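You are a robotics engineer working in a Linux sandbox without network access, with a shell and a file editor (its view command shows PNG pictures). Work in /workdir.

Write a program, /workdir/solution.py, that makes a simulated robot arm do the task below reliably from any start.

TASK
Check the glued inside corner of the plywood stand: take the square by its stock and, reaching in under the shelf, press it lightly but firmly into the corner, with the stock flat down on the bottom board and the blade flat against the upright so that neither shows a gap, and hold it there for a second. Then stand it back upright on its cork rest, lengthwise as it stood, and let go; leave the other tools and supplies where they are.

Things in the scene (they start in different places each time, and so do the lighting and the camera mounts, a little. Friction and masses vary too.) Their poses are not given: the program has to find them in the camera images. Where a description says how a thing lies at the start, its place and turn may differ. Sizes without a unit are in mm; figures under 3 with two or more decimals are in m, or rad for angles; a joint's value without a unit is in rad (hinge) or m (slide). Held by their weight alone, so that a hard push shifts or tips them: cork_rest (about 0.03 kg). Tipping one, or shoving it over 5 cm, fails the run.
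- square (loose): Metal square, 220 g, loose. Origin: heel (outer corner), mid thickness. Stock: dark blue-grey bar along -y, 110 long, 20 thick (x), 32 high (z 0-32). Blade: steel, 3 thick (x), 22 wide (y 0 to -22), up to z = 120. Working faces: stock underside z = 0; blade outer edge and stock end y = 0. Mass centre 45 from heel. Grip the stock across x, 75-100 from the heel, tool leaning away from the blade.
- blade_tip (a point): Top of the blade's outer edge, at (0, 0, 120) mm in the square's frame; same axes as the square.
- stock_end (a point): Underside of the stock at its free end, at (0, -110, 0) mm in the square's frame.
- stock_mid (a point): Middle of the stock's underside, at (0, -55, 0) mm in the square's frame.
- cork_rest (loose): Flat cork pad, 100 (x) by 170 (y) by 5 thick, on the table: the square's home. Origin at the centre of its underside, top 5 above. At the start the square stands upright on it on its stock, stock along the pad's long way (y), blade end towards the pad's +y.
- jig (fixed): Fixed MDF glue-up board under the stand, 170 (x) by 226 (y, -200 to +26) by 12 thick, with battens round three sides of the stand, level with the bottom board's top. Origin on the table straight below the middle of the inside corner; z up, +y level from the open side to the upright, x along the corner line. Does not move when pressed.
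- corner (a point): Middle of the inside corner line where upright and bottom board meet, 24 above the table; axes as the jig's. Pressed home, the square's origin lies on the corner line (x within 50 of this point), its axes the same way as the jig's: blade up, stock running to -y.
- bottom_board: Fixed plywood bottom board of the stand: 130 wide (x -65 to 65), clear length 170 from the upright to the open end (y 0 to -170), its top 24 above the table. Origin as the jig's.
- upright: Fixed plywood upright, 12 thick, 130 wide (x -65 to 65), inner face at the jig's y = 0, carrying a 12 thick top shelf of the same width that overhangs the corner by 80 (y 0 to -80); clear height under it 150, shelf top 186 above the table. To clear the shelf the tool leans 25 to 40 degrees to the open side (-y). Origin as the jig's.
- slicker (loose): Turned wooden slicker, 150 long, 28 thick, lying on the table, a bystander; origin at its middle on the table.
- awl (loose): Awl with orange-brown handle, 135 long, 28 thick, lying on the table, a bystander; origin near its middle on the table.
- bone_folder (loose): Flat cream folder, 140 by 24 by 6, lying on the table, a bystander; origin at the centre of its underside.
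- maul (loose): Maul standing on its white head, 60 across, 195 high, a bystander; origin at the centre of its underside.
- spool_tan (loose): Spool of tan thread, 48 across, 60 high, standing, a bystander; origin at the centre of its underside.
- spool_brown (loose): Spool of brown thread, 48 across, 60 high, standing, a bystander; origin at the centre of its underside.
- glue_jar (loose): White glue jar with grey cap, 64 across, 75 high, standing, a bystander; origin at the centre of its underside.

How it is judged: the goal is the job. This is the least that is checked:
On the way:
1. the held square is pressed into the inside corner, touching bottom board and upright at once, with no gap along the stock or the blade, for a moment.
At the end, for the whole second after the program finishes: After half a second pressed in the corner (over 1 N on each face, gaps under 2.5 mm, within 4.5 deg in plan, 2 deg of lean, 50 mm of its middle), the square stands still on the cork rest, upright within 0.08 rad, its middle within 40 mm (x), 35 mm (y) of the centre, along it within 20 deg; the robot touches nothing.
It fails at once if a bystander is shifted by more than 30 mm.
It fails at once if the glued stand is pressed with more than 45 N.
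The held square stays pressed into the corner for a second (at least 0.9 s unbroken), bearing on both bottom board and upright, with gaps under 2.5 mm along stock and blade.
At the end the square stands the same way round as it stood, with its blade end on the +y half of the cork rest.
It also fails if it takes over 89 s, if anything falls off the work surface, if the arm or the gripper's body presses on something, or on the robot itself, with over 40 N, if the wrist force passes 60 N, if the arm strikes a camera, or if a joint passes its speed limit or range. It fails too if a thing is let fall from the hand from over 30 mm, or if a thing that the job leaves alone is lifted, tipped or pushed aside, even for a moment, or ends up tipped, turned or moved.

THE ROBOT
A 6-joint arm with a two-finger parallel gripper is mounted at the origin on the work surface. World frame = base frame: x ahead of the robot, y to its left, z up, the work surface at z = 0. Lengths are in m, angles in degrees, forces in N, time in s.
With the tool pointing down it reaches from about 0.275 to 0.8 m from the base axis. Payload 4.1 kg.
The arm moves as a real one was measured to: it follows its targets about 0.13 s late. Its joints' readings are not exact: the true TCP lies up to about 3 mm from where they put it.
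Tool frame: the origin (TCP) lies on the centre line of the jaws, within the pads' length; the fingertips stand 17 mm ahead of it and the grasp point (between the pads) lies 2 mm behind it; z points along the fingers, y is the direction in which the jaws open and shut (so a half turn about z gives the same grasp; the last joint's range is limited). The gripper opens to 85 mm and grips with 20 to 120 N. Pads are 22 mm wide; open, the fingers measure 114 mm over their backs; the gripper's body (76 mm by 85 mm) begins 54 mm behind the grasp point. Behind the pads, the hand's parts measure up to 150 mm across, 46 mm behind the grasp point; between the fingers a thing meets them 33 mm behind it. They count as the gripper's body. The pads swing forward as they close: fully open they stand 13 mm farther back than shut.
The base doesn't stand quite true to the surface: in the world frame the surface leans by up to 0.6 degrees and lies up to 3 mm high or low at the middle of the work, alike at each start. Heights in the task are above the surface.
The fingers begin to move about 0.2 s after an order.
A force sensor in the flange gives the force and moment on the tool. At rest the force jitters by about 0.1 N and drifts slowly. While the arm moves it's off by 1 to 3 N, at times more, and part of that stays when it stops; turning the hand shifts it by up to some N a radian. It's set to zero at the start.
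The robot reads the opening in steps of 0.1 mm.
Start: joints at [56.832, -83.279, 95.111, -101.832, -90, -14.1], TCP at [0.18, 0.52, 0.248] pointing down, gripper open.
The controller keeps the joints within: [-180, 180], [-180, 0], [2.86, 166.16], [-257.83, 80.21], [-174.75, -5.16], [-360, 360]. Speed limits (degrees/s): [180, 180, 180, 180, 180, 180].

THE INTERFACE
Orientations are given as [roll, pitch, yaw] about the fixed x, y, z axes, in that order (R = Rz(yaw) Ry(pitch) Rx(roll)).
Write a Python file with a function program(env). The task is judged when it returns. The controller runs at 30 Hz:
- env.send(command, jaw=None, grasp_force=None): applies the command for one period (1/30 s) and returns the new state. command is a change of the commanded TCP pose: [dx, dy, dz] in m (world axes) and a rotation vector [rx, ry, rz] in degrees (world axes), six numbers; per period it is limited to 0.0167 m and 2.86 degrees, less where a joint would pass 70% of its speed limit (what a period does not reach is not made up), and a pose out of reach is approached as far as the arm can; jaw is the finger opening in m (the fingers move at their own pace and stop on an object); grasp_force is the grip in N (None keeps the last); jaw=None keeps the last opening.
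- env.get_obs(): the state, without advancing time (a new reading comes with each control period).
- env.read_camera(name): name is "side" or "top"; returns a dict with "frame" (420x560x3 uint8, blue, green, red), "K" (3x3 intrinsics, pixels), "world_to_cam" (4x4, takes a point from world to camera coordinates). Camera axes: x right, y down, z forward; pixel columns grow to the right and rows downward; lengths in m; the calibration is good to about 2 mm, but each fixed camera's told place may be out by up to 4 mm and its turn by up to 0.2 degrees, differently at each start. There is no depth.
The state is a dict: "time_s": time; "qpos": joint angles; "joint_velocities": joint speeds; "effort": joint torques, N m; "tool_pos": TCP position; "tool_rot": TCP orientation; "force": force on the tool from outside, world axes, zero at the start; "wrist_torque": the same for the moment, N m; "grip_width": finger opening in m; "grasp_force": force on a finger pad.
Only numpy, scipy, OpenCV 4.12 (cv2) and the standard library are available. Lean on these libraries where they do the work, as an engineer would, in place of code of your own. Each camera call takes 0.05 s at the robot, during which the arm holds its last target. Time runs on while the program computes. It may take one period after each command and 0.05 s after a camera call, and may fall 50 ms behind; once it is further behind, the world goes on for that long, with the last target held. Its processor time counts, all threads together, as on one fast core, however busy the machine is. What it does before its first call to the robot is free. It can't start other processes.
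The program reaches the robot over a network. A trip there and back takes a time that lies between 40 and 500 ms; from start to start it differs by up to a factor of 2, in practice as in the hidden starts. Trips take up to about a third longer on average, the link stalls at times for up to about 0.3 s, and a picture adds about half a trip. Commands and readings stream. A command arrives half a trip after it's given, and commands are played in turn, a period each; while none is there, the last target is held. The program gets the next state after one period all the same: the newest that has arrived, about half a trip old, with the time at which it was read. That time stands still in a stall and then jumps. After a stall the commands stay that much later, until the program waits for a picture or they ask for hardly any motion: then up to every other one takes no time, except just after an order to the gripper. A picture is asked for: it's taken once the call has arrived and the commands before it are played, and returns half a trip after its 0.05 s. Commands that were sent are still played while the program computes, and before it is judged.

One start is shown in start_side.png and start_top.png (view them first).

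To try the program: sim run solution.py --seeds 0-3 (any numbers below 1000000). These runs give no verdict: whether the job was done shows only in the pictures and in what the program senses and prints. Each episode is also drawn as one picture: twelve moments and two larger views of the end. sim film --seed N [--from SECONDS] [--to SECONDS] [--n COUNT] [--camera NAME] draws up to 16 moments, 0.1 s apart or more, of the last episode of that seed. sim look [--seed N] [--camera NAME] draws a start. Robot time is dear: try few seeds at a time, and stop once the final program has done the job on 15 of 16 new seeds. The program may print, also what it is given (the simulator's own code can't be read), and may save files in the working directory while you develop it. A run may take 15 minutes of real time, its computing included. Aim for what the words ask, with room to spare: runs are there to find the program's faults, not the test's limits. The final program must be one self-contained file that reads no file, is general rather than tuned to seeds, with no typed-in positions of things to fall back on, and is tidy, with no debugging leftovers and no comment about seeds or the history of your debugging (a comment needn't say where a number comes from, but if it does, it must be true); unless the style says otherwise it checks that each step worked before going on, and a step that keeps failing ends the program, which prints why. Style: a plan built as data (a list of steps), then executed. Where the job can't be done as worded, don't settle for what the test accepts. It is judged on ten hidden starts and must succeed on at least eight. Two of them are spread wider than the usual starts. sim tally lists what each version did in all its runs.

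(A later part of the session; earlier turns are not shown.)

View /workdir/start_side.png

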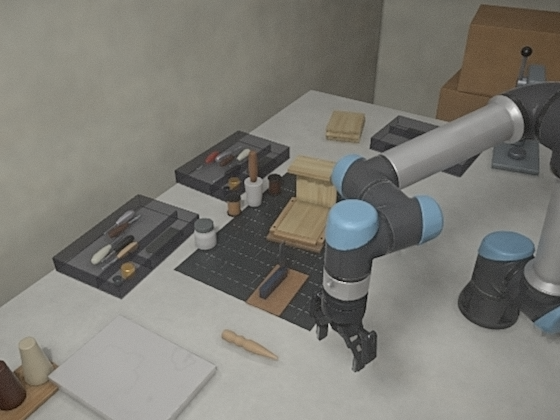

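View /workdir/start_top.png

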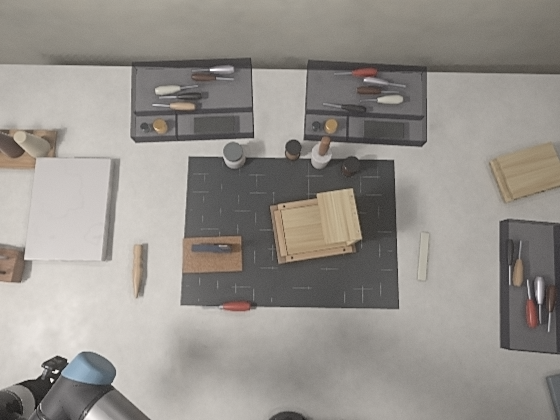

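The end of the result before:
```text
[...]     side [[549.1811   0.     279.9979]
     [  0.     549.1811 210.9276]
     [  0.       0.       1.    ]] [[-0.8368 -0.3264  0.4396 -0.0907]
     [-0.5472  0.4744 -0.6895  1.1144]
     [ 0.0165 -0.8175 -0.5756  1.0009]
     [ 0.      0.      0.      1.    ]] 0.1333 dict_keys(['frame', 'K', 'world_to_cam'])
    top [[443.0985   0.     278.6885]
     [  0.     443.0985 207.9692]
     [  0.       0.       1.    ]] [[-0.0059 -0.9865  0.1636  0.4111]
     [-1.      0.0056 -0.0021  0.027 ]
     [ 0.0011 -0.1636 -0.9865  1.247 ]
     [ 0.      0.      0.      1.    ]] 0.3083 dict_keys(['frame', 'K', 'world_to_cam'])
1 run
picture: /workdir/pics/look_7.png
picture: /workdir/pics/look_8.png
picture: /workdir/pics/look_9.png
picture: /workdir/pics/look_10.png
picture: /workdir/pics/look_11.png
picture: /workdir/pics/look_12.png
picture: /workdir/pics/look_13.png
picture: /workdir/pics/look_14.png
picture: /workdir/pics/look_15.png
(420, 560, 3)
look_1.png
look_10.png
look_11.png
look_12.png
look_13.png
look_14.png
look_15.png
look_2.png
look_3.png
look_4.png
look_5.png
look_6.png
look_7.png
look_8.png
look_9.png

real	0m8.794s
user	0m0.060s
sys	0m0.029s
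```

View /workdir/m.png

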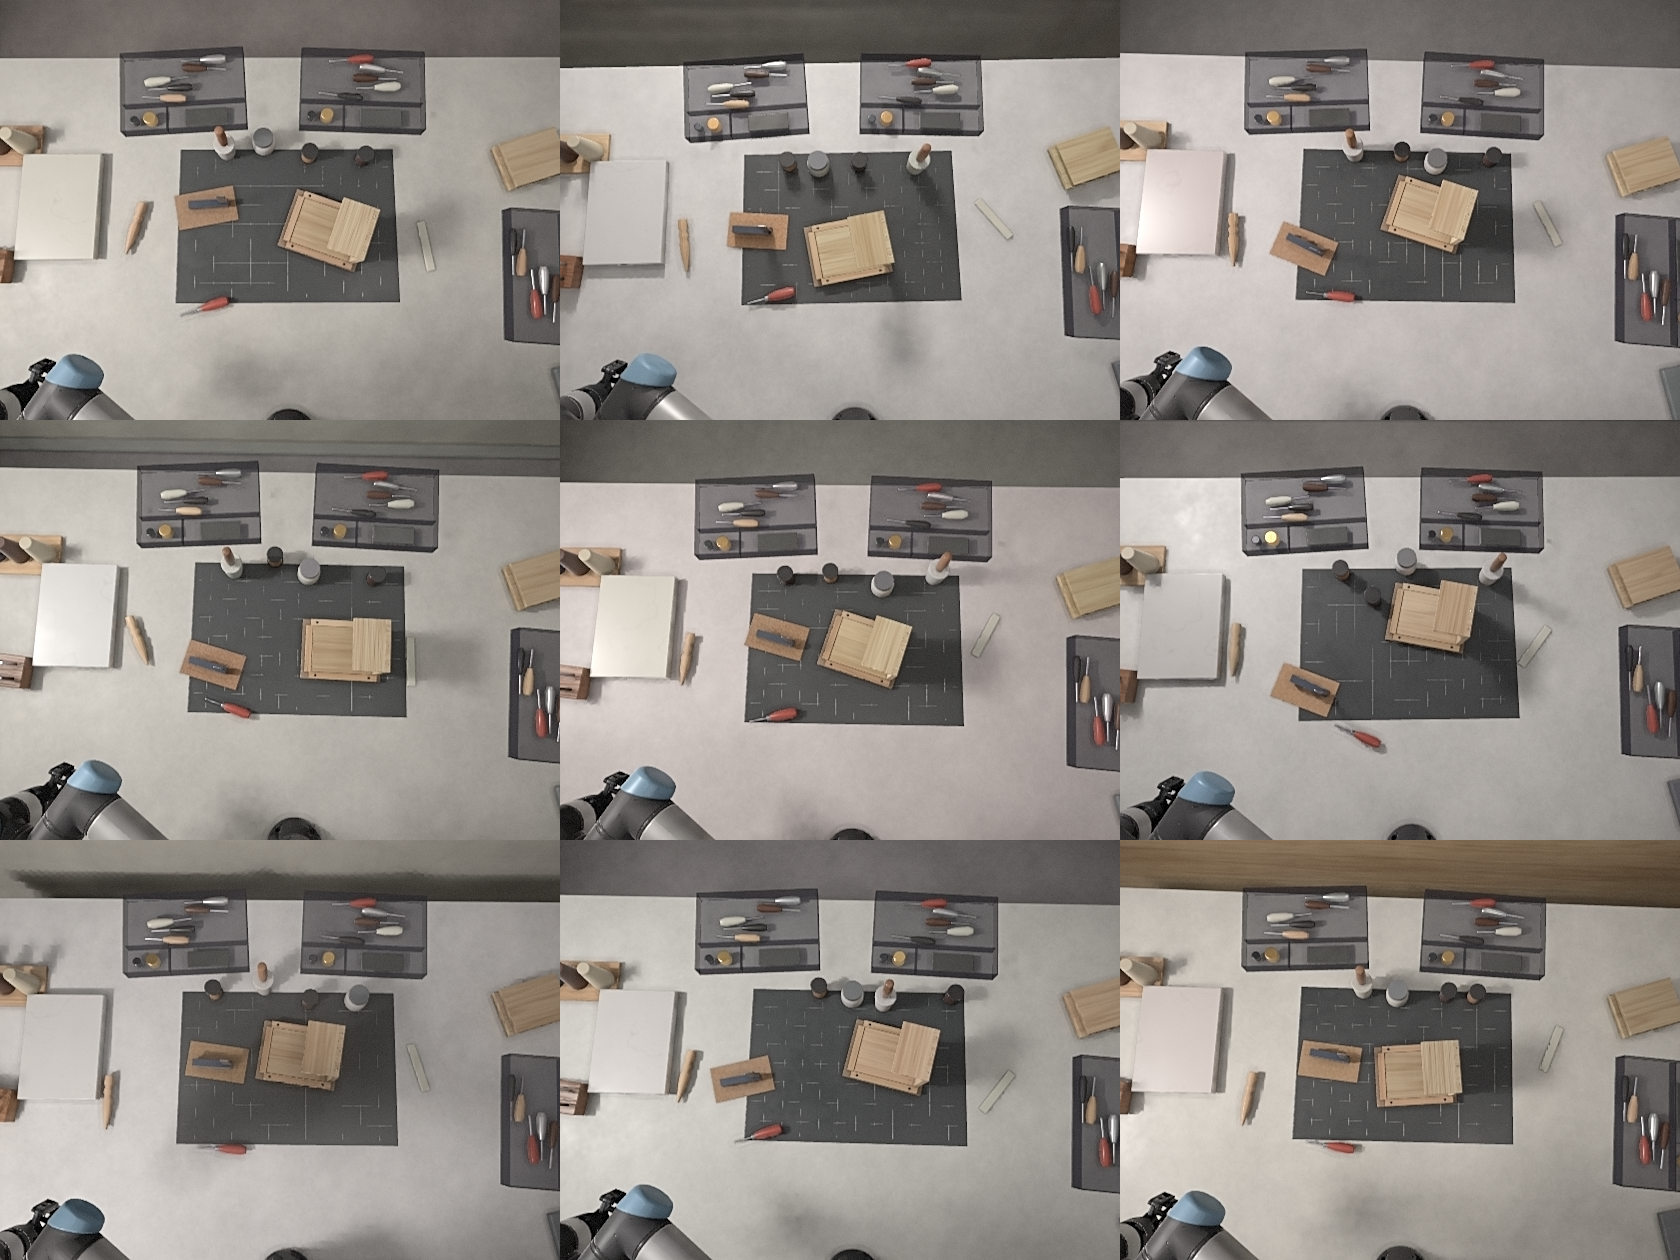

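```bash
cd /workdir; cat > cap1.py <<'E'
import numpy as np, pickle
from scipy.spatial.transform import Rotation as Ro
def program(env):
    s=env.get_obs(); p=s['tool_pos'].copy(); N=40; a0=0
    for i in range(1,N+1):
        u=i/N; a=32*(3*u*u-2*u**3); q=Ro.from_euler('z',a-a0,degrees=True).apply(p)
        s=env.send([*(q-p),0,0,a-a0]); p=q; a0=a
    for i in range(10): s=env.send([0]*6)
    d={}
    for n in ('side','top'):
        d[n]=[]
        for k in range(3):
            d[n].append(env.read_camera(n)); print(round(env.get_obs()['time_s'],2),end=' ')
    key='%d'%(abs(d['top'][0]['world_to_cam'][0,3])*1e7)
    pickle.dump(d,open(f'data/c_{key}.pkl','wb')); print('KEY',key)
E
time sim run cap1.py --seeds 0-7 | tee cap1.log; i=0; for k in $(grep -o 'KEY [0-9]*' cap1.log | cut -d' ' -f2); do mv data/c_$k.pkl data/s$i.pkl; i=$((i+1)); done; ls data pics
```

```text
seed 0: ran (4.0 s)
  peaks (forces smoothed over 0.04 s; joint_speed as a share of its limit): {'wrist_N': 1.06, 'joint_speed': 0.2}
  printed:
    1.8 1.97 2.14 2.31 2.48 2.66 KEY 279589
seed 1: ran (3.97 s)
  peaks (forces smoothed over 0.04 s; joint_speed as a share of its limit): {'wrist_N': 1.06, 'joint_speed': 0.2}
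  printed:
    1.8 1.97 2.13 2.3 2.47 2.63 KEY 477269
seed 2: ran (4.02 s)
  peaks (forces smoothed over 0.04 s; joint_speed as a share of its limit): {'wrist_N': 1.06, 'joint_speed': 0.2}
  printed:
    1.81 1.98 2.16 2.33 2.51 2.67 KEY 148006
seed 3: ran (4.01 s)
  peaks (forces smoothed over 0.04 s; joint_speed as a share of its limit): {'wrist_N': 1.06, 'joint_speed': 0.2}
  printed:
    1.81 1.98 2.15 2.33 2.5 2.67 KEY 389611
seed 4: ran (3.88 s)
  peaks (forces smoothed over 0.04 s; joint_speed as a share of its limit): {'wrist_N': 1.06, 'joint_speed': 0.2}
  printed:
    1.79 1.94 2.09 2.25 2.4 2.55 KEY 389201
seed 5: ran (4.24 s)
  peaks (forces smoothed over 0.04 s; joint_speed as a share of its limit): {'wrist_N': 1.06, 'joint_speed': 0.2}
  printed:
    1.83 2.05 2.26 2.48 2.68 2.89 KEY 349778
seed 6: ran (4.31 s)
  peaks (forces smoothed over 0.04 s; joint_speed as a share of its limit): {'wrist_N': 1.02, 'joint_speed': 0.2}
  printed:
    1.84 2.06 2.28 2.51 2.73 2.95 KEY 184626
seed 7: ran (4.14 s)
  peaks (forces smoothed over 0.04 s; joint_speed as a share of its limit): {'wrist_N': 1.06, 'joint_speed': 0.2}
  printed:
    1.83 2.02 2.21 2.41 2.6 2.79 KEY 337747
seed 0 drawn, picture: /workdir/pics/film_9_0.png
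seed 1 drawn, picture: /workdir/pics/film_9_1.png
seed 2 drawn, picture: /workdir/pics/film_9_2.png
seed 3 drawn, picture: /workdir/pics/film_9_3.png
seed 4 drawn, picture: /workdir/pics/film_9_4.png
seed 5 drawn, picture: /workdir/pics/film_9_5.png
seed 6 drawn, picture: /workdir/pics/film_9_6.png
seed 7 drawn, picture: /workdir/pics/film_9_7.png
8 run
data:
s0.pkl
s1.pkl
s2.pkl
s3.pkl
s4.pkl
s5.pkl
s6.pkl
s7.pkl

pics:
film_9_0.png
film_9_1.png
film_9_2.png
film_9_3.png
film_9_4.png
film_9_5.png
film_9_6.png
film_9_7.png
look_1.png
look_10.png
look_11.png
look_12.png
look_13.png
look_14.png
look_15.png
look_2.png
look_3.png
look_4.png
look_5.png
look_6.png
look_7.png
look_8.png
look_9.png

real	0m46.685s
user	0m0.058s
sys	0m0.018s
```

```bash
cd /workdir; cat > zoom.py <<'E'
import pickle,cv2,numpy as np,sys
rows=[]
for s in map(int,sys.argv[1:]):
    d=pickle.load(open(f'data/s{s}.pkl','rb'))
    t=np.mean([c['frame'] for c in d['top']],0); sd=np.mean([c['frame'] for c in d['side']],0)
    print(np.std(d['top'][0]['frame'].astype(float)-d['top'][1]['frame'])/1.41)
    a=cv2.resize(t[160:310,160:400].astype(np.uint8),None,fx=4.8,fy=4.8,interpolation=cv2.INTER_CUBIC)
    b=cv2.resize(sd[145:325,195:385].astype(np.uint8),None,fx=4,fy=4,interpolation=cv2.INTER_CUBIC)
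    rows.append(np.hstack([a,b]))
cv2.imwrite('m.png',np.vstack(rows))
E
python3 zoom.py 0 1; cp m.png m2.png; python3 zoom.py 3 6
```

View /workdir/m2.png

View /workdir/m.png

```text
1.6345385280807034
1.6995625216670103
1.6261021344727715
1.7404396127958448
```

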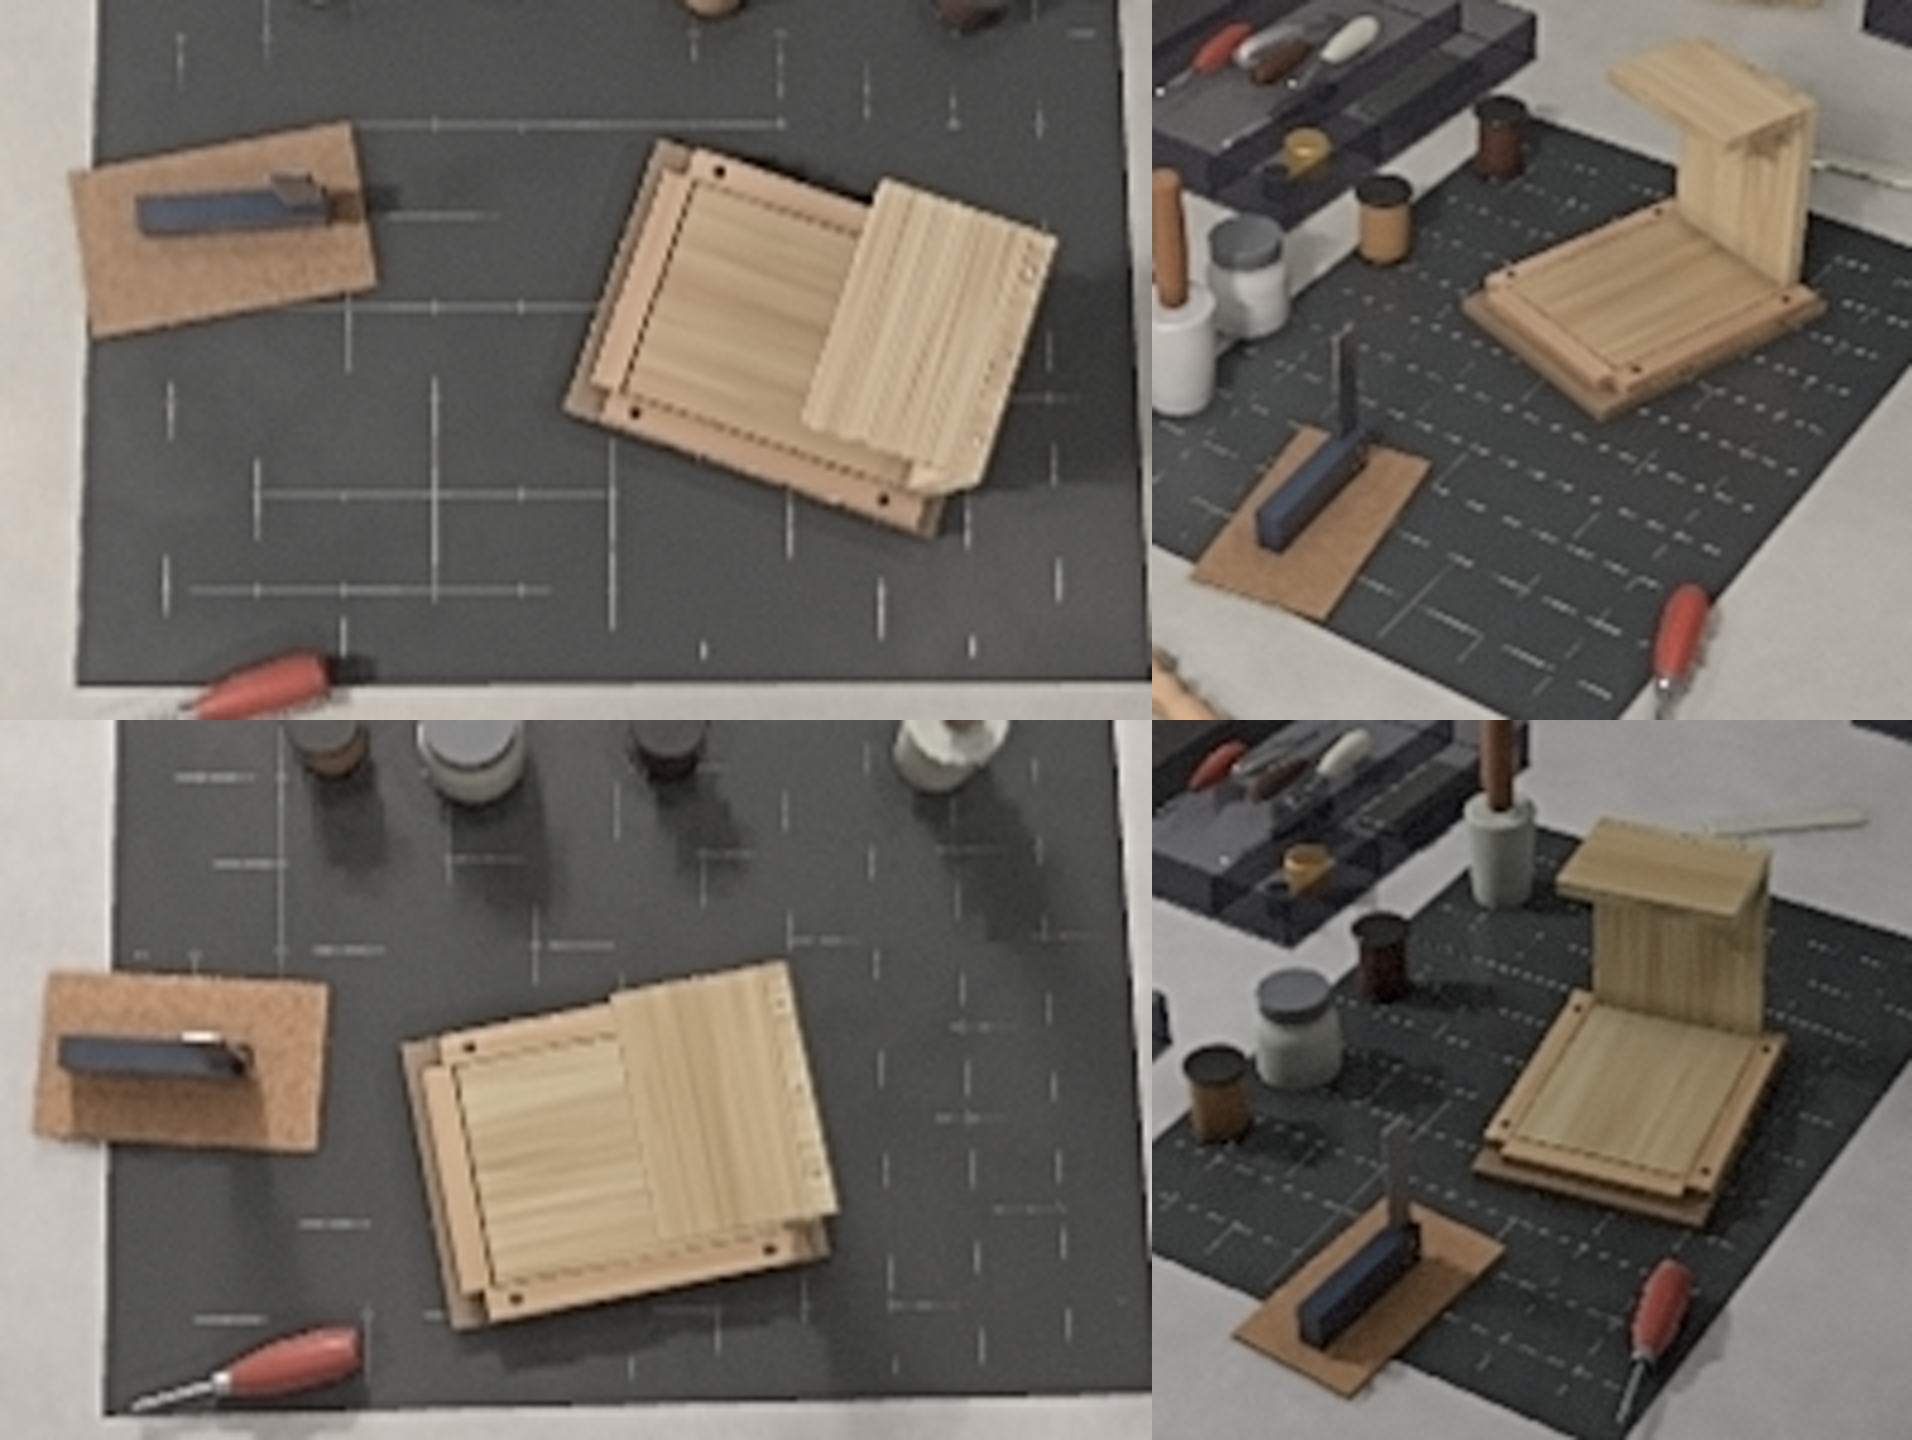

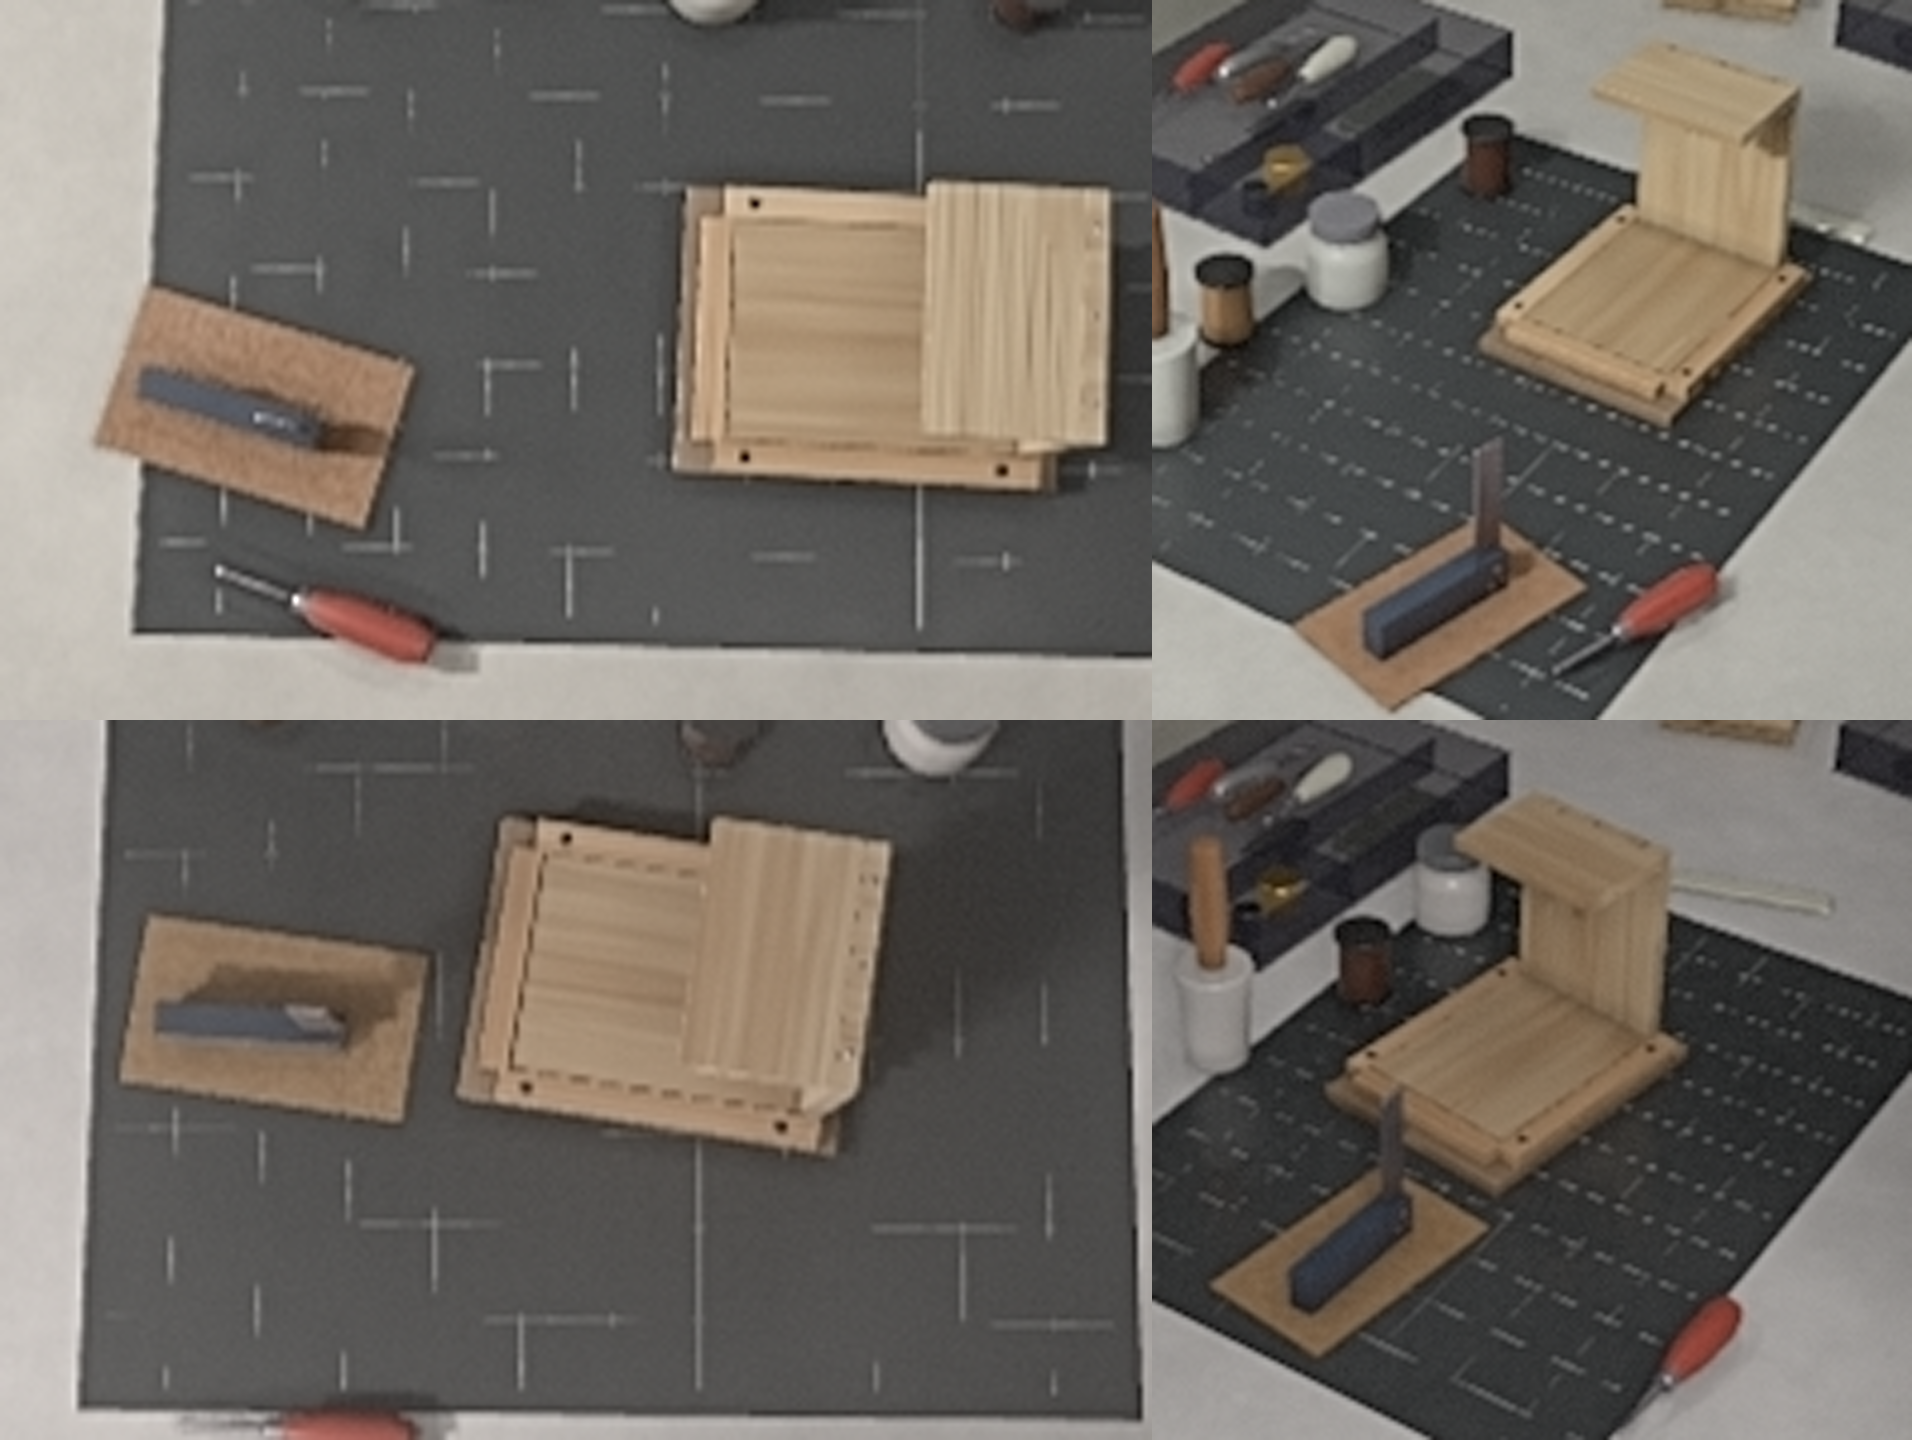

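```bash
cd /workdir; cat > vis.py <<'E'
import itertools

import cv2
import numpy as np
from scipy.ndimage import map_coordinates
from scipy.optimize import least_squares
from scipy.spatial.transform import Rotation

MM = 1e-3

# Things as boxes ((x0, x1), (y0, y1), (z0, z1)), each in its own frame.
STAND = MM * np.array([
    [(-85, 85), (-200, 26), (0, 12)],      # glue-up board
    [(-83, 83), (-170, 12), (12, 24)],     # bottom board and side battens
    [(-65, 65), (0, 12), (24, 174)],       # upright
    [(-65, 65), (-80, 12), (174, 186)]])   # shelf
CORK = MM * np.array([[(-50, 50), (-85, 85), (0, 5)]])
STOCK = MM * np.array([[(-10, 10), (-110, 0), (0, 32)]])
BLADE = MM * np.array([[(-1.5, 1.5), (-22, 0), (32, 120)]])
CORK_TOP = 5 * MM
BOARD_TOP = 24 * MM
STOCK_LENGTH = 110 * MM
REACH = (0.275, 0.85)


class StepFailed(Exception):
    """A step did not achieve what it is for."""


def frame(xyz=(0, 0, 0), yaw=0.0, pitch=0.0):
    """4x4 pose: pitched about x, turned about z (degrees), then shifted."""
    pose = np.eye(4)
    pose[:3, :3] = Rotation.from_euler("xz", [pitch, yaw], degrees=True).as_matrix()
    pose[:3, 3] = xyz
    return pose


def transform(pose, points):
    return np.asarray(points) @ pose[:3, :3].T + pose[:3, 3]


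# ---------------------------------------------------------------- vision

class View:
    """A calibrated picture. `warmth` is 1 on wood and cork, 0 on grey or blue."""

    def __init__(self, shots):
        self.K, self.world_to_cam = shots[0]["K"], shots[0]["world_to_cam"]
        image = np.mean([shot["frame"] for shot in shots], axis=0)
        grey = image.mean(axis=2)
        table = np.median(image[grey > np.median(grey)], axis=0)
        self.image = image / table
        blue, _, red = self.image.transpose(2, 0, 1)
        self.warmth = np.clip(((red - blue) / (red + blue + 0.15) - 0.02) / 0.14, 0, 1)

    def project(self, points):
        rays = transform(self.world_to_cam, points) @ self.K.T
        return rays[..., :2] / rays[..., 2:]

    def warmth_at(self, pixels, order=1):
        return sample(self.warmth, pixels, order)

    def hulls(self, boxes, pose):
        """Per box, the corners (own frame) and pixels of its outline, in order."""
        for box in boxes:
            corners = np.array(list(itertools.product(*box)))
            pixels = self.project(transform(pose, corners)).astype(np.float32)
            order = cv2.convexHull(pixels, returnPoints=False).ravel()
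            yield corners[order], pixels[order]

    def outline(self, boxes, pose, hiding=()):
        """Points (own frame) on the silhouette, and their outward image normals."""
        hulls = list(self.hulls([*boxes, *hiding], pose))
        points, normals = [], []
        for corners, pixels in hulls[:len(boxes)]:
            for i in range(len(corners)):
                side = pixels[i] - pixels[i - 1]
                length = np.linalg.norm(side)
                for share in np.arange(1.5, length - 1.5, 1.5) / length:
                    normal = np.array([side[1], -side[0]]) / length
                    beyond = (pixels[i - 1] + share * side + normal).tolist()
                    if all(cv2.pointPolygonTest(h, beyond, True) < -0.9 for _, h in hulls):
                        points.append(corners[i - 1] + share * (corners[i] - corners[i - 1]))
                        normals.append(normal)
        return np.reshape(points, (-1, 3)), np.reshape(normals, (-1, 2))


def sample(image, pixels, order=1):
    return map_coordinates(image, [pixels[..., 1], pixels[..., 0]], order=order)


def rim(box, grow):
    """Points round the top face of a box, `grow` outside its edges."""
    (x0, x1), (y0, y1) = box[:2] + (-grow, grow)
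    corners = np.array([(x0, y0), (x1, y0), (x1, y1), (x0, y1)])
    ring = np.linspace(corners, np.roll(corners, -1, axis=0), 6, endpoint=False).reshape(-1, 2)
    return np.column_stack([ring, np.full(len(ring), box[2, 1])])


def grid(xs, ys):
    return np.array(list(itertools.product(xs, ys, [0.0])))


def search(probes, places, yaws):
    """The pose that best matches probes (view, points, +warm / -cool weight)."""
    scores = np.zeros((len(yaws), len(places)))
    for row, yaw in zip(scores, yaws):
        for view, points, weight in probes:
            world = places[:, None] + transform(frame(yaw=yaw), points)
            row += weight * view.warmth_at(view.project(world), order=0).mean(axis=1)
    i, j = np.unravel_index(scores.argmax(), scores.shape)
    return frame(places[j], yaws[i])


def refine(views, boxes, pose, warm, hiding=()):
    """Fit the silhouette to colour edges; returns the pose and the share that fits."""
    def moved(change):
        return pose @ frame(change[:3] * MM, change[3])

    def misfit(change):
        errors = [((view.project(transform(moved(change), points)) - edges) * normals).sum(axis=1)
                  for view, points, normals, edges in matches]
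        return np.concatenate([*errors, 0.05 * change])

    height = pose[2, 3]
    for span in (5, 4, 2.5, 2.5):
        offsets = np.arange(-span, span + 0.01, 0.125)
        matches, total = [], 0
        for view in views:
            points, normals = view.outline(boxes, pose, hiding)
            across = normals[:, None]
            lines = view.project(transform(pose, points))[:, None] + offsets[:, None] * across
            drop = view.warmth_at(lines - across) - view.warmth_at(lines + across)
            drop = drop if warm else -drop
            peak = drop.max(axis=1, keepdims=True)
            seen = peak[:, 0] > 0.3
            weights = np.clip(drop - 0.7 * peak, 0, None)[seen, :, None]
            edges = (lines[seen] * weights).sum(axis=1) / weights.sum(axis=1)
            matches.append((view, points[seen], normals[seen], edges))
            total += len(points)
        fit = least_squares(misfit, np.zeros(4), loss="soft_l1", f_scale=0.5)
        pose = moved(fit.x)
    DZ.append(round((pose[2,3]-height)*1000,1))
    # The height is known; it is left free above to take up the cameras' disagreement.
    pose[2, 3] = height
    return pose, np.count_nonzero(abs(fit.fun[:-4]) < 1.8) / total

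DZ=[]
def table_places(view, height):
    """Places in reach that look warm at the given height."""
    steps = np.arange(-REACH[1], REACH[1], 10 * MM)
    places = grid(steps, steps)
    radius = np.linalg.norm(places, axis=1)
    places = places[(radius > REACH[0]) & (radius < REACH[1])]
    nearby = cv2.blur(view.warmth, (25, 25))
    return places[sample(nearby, view.project(places + (0, 0, height))) > 0.4]


def accept(name, pose, share):
    SH.append(round(share,2))
    if share < 0.55:
        raise StepFailed(f"the {name} is not recognised ({share:.0%} of its outline fits)")
    return pose
SH=[]

def find_stand(top, side):
    wood = np.vstack([rim(box, -5 * MM) for box in STAND])
    probes = [(top, wood, 1), (side, wood, 1), (top, rim(STAND[0], 12 * MM), -1)]
    pose = search(probes, table_places(top, BOARD_TOP), np.arange(0, 360, 5))
    return accept("stand", *refine((top, side), STAND, pose, warm=True))


def find_cork(top, side, stand):
    places = table_places(top, CORK_TOP)
    on_stand = transform(np.linalg.inv(stand), places)[:, :2]
    places = places[((on_stand < STAND[0, :2, 0]) | (on_stand > STAND[0, :2, 1])).any(axis=1)]
    probes = [(top, rim(CORK[0], -7 * MM), 1), (top, rim(CORK[0], 7 * MM), -1),
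              (top, rim(CORK[0], -40 * MM), -0.2)]
    pose = search(probes, places, np.arange(0, 180, 4))
    return accept("cork rest", *refine((top, side), CORK, pose, warm=True))


def blade_evidence(view, square):
    """Contrast across the edges that the blade would have in this pose."""
    points, normals = view.outline(BLADE, square, hiding=STOCK)
    pixels = view.project(transform(square, points))
    shade = np.log(view.image + 0.05).transpose(2, 0, 1)

    def contrast(at):
        steps = [sample(plane, at + normals) - sample(plane, at - normals) for plane in shade]
        return np.minimum(np.linalg.norm(steps, axis=0), 0.25).mean()

    return max(contrast(pixels + (shift, 0)) for shift in np.arange(-2, 2.1, 0.5))


def find_square(top, side, cork):
    steps = np.arange(-40, 41, 2.5) * MM
    places = transform(cork, grid(steps, steps) + (0, STOCK_LENGTH / 2, CORK_TOP))
    yaws = np.degrees(np.arctan2(cork[1, 0], cork[0, 0])) + np.arange(-20, 21, 2)
    probes = [(top, rim(STOCK[0], -4 * MM), -1), (top, rim(STOCK[0], 7 * MM), 1)]
    pose = search(probes, places, yaws)
    either_way = (pose, pose @ frame((0, -STOCK_LENGTH, 0), yaw=180))
    print('blade',[round(blade_evidence(side,p),3) for p in either_way])
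    pose = max(either_way, key=lambda candidate: blade_evidence(side, candidate))
    return accept("square", *refine((top, side), STOCK, pose, warm=False, hiding=BLADE))
E
cat > tv.py <<'E'
import pickle,sys,time
from vis import *
import vis
rows=[]
f=lambda p:'(%.1f %.1f %.1f)'%(p[0,3]*1e3,p[1,3]*1e3,np.degrees(np.arctan2(p[1,0],p[0,0]))%360)
for s in sys.argv[1:]:
    d=pickle.load(open(f'data/s{s}.pkl','rb')); t=time.process_time()
    top,side=View(d['top']),View(d['side'])
    j=find_stand(top,side);c=find_cork(top,side,j);q=find_square(top,side,c)
    print(s,f(j),f(c),f(q),vis.SH[-3:],vis.DZ[-3:],round(time.process_time()-t,2))
    r=[]
    for v,(x0,y0,w) in ((top,(140,140,280)),(side,(190,140,200))):
        im=cv2.resize(np.clip(v.image*180,0,255).astype(np.uint8)[y0:y0+200,x0:x0+w],None,fx=2,fy=2)
        for b,p in((STAND,j),(CORK,c),(np.vstack([STOCK,BLADE]),q)):
            for u in v.project(transform(p,v.outline(b,p)[0])):
                cv2.circle(im,tuple(np.round((u-(x0,y0)+.5)*2-.5).astype(int).tolist()),0,(0,255,0))
        r.append(im)
    rows.append(np.hstack(r))
cv2.imwrite('m.png',np.vstack([np.hstack(rows[i:i+2]) for i in range(0,len(rows),2)]))
E
OPENBLAS_NUM_THREADS=1 python3 tv.py 0 1 2 3 4 5 6 7
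```

View /workdir/m.png

```text
blade [np.float64(0.115), np.float64(0.226)]
0 (520.9 -190.9 160.4) (619.0 229.4 10.4) (637.5 162.3 184.4) [np.float64(0.75), np.float64(0.66), np.float64(0.84)] [np.float64(-10.0), np.float64(-8.9), np.float64(-15.3)] 2.5
blade [np.float64(0.18), np.float64(0.176)]
1 (513.3 -75.7 189.9) (552.4 268.1 175.4) (551.9 221.0 178.2) [np.float64(0.76), np.float64(0.81), np.float64(0.74)] [np.float64(1.2), np.float64(4.9), np.float64(8.5)] 2.43
blade [np.float64(0.223), np.float64(0.08)]
2 (578.8 -136.5 162.8) (498.0 291.5 158.4) (485.1 237.1 155.6) [np.float64(0.66), np.float64(0.79), np.float64(0.77)] [np.float64(-2.0), np.float64(-3.2), np.float64(6.2)] 1.8
Traceback (most recent call last):
  File "/workdir/tv.py", line 9, in <module>
    j=find_stand(top,side);c=find_cork(top,side,j);q=find_square(top,side,c)
  File "/workdir/vis.py", line 170, in find_stand
    return accept("stand", *refine((top, side), STAND, pose, warm=True))
  File "/workdir/vis.py", line 162, in accept
    raise StepFailed(f"the {name} is not recognised ({share:.0%} of its outline fits)")
vis.StepFailed: the stand is not recognised (31% of its outline fits)
```

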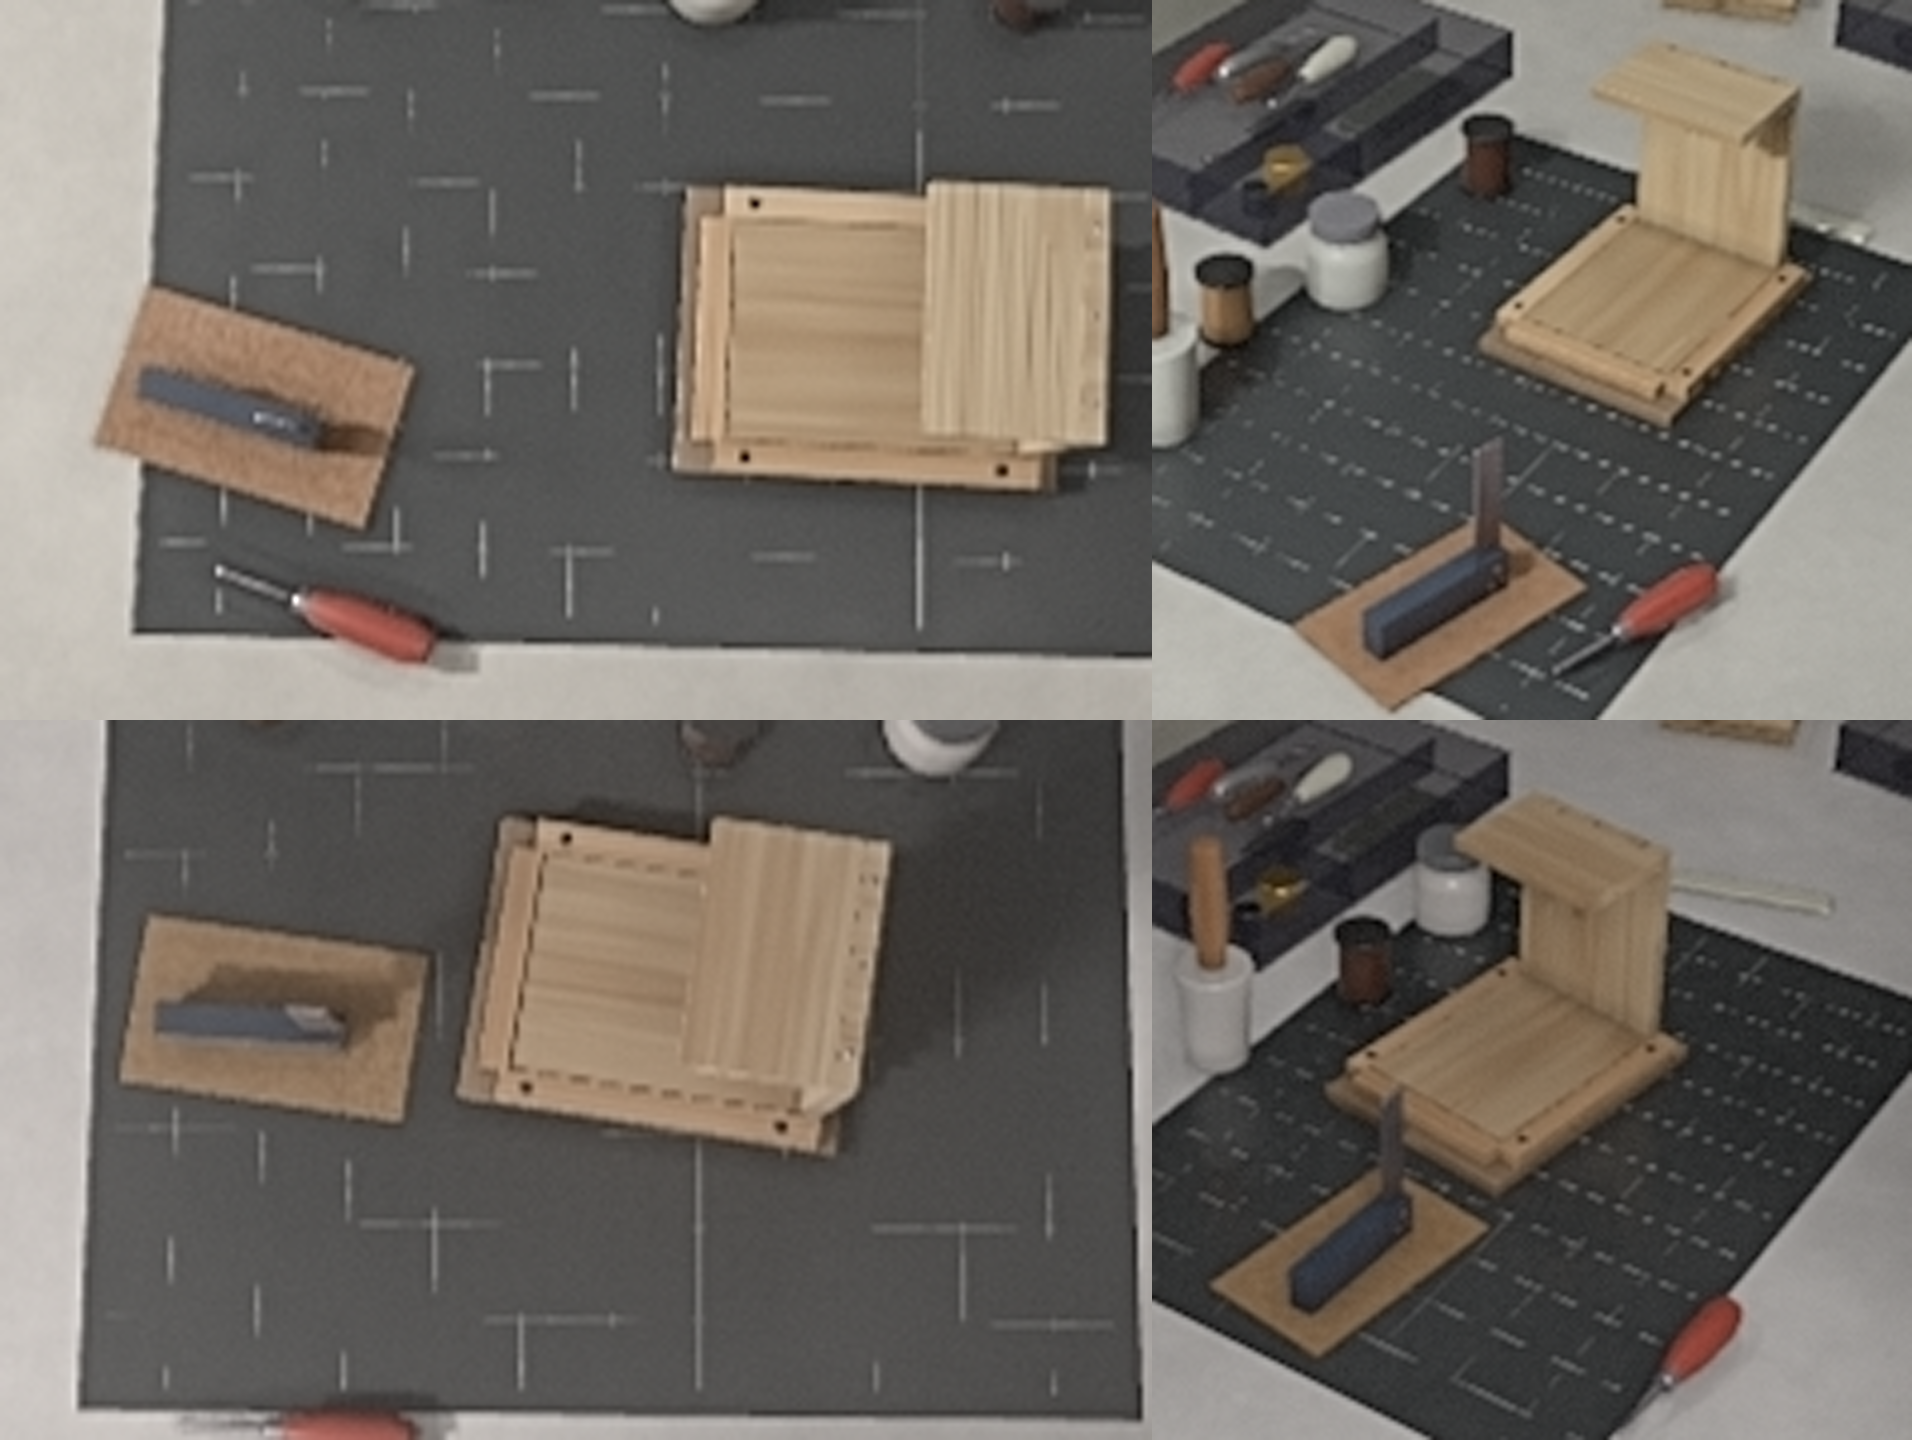

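```bash
cd /workdir; sed -i 's/if share < 0.55/if share < 0.0/' vis.py; sed 's/np.clip(v.image\*180,0,255)/np.dstack([v.warmth*255]*3)/; s/(0,255,0)/(0,0,255)/' tv.py > tw.py; OPENBLAS_NUM_THREADS=1 python3 tw.py 0 1 2 3 4 5 6 7 | sed 's/np.float64//g'
```

View /workdir/m.png

```text
blade [(0.115), (0.226)]
0 (520.9 -190.9 160.4) (619.0 229.4 10.4) (637.5 162.3 184.4) [(0.75), (0.66), (0.84)] [(-10.0), (-8.9), (-15.3)] 2.42
blade [(0.18), (0.176)]
1 (513.3 -75.7 189.9) (552.4 268.1 175.4) (551.9 221.0 178.2) [(0.76), (0.81), (0.74)] [(1.2), (4.9), (8.5)] 2.36
blade [(0.223), (0.08)]
2 (578.8 -136.5 162.8) (498.0 291.5 158.4) (485.1 237.1 155.6) [(0.66), (0.79), (0.77)] [(-2.0), (-3.2), (6.2)] 2.28
blade [(0.223), (0.109)]
3 (474.8 -101.1 88.3) (487.1 238.1 163.1) (471.6 198.5 166.2) [(0.31), (0.96), (0.98)] [(-7.5), (-0.8), (4.6)] 2.06
blade [(0.164), (0.091)]
4 (539.2 -110.5 162.9) (593.7 226.6 165.1) (574.1 175.4 164.9) [(0.69), (0.77), (0.96)] [(-6.4), (-1.9), (-2.3)] 2.01
blade [(0.242), (0.1)]
5 (625.4 -147.8 169.1) (436.9 291.4 158.6) (424.3 226.9 155.6) [(0.66), (0.77), (0.71)] [(-7.6), (-5.3), (4.5)] 2.05
blade [(0.237), (0.131)]
6 (589.7 -117.3 172.5) (578.5 202.9 171.9) (570.6 158.0 178.0) [(0.59), (0.68), (0.94)] [(-0.9), (4.1), (5.6)] 2.09
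blade [(0.133), (0.197)]
7 (580.3 -179.1 167.8) (522.4 322.3 14.1) (532.1 270.9 193.1) [(0.64), (0.91), (0.88)] [(-9.1), (-5.2), (0.7)] 2.21
```

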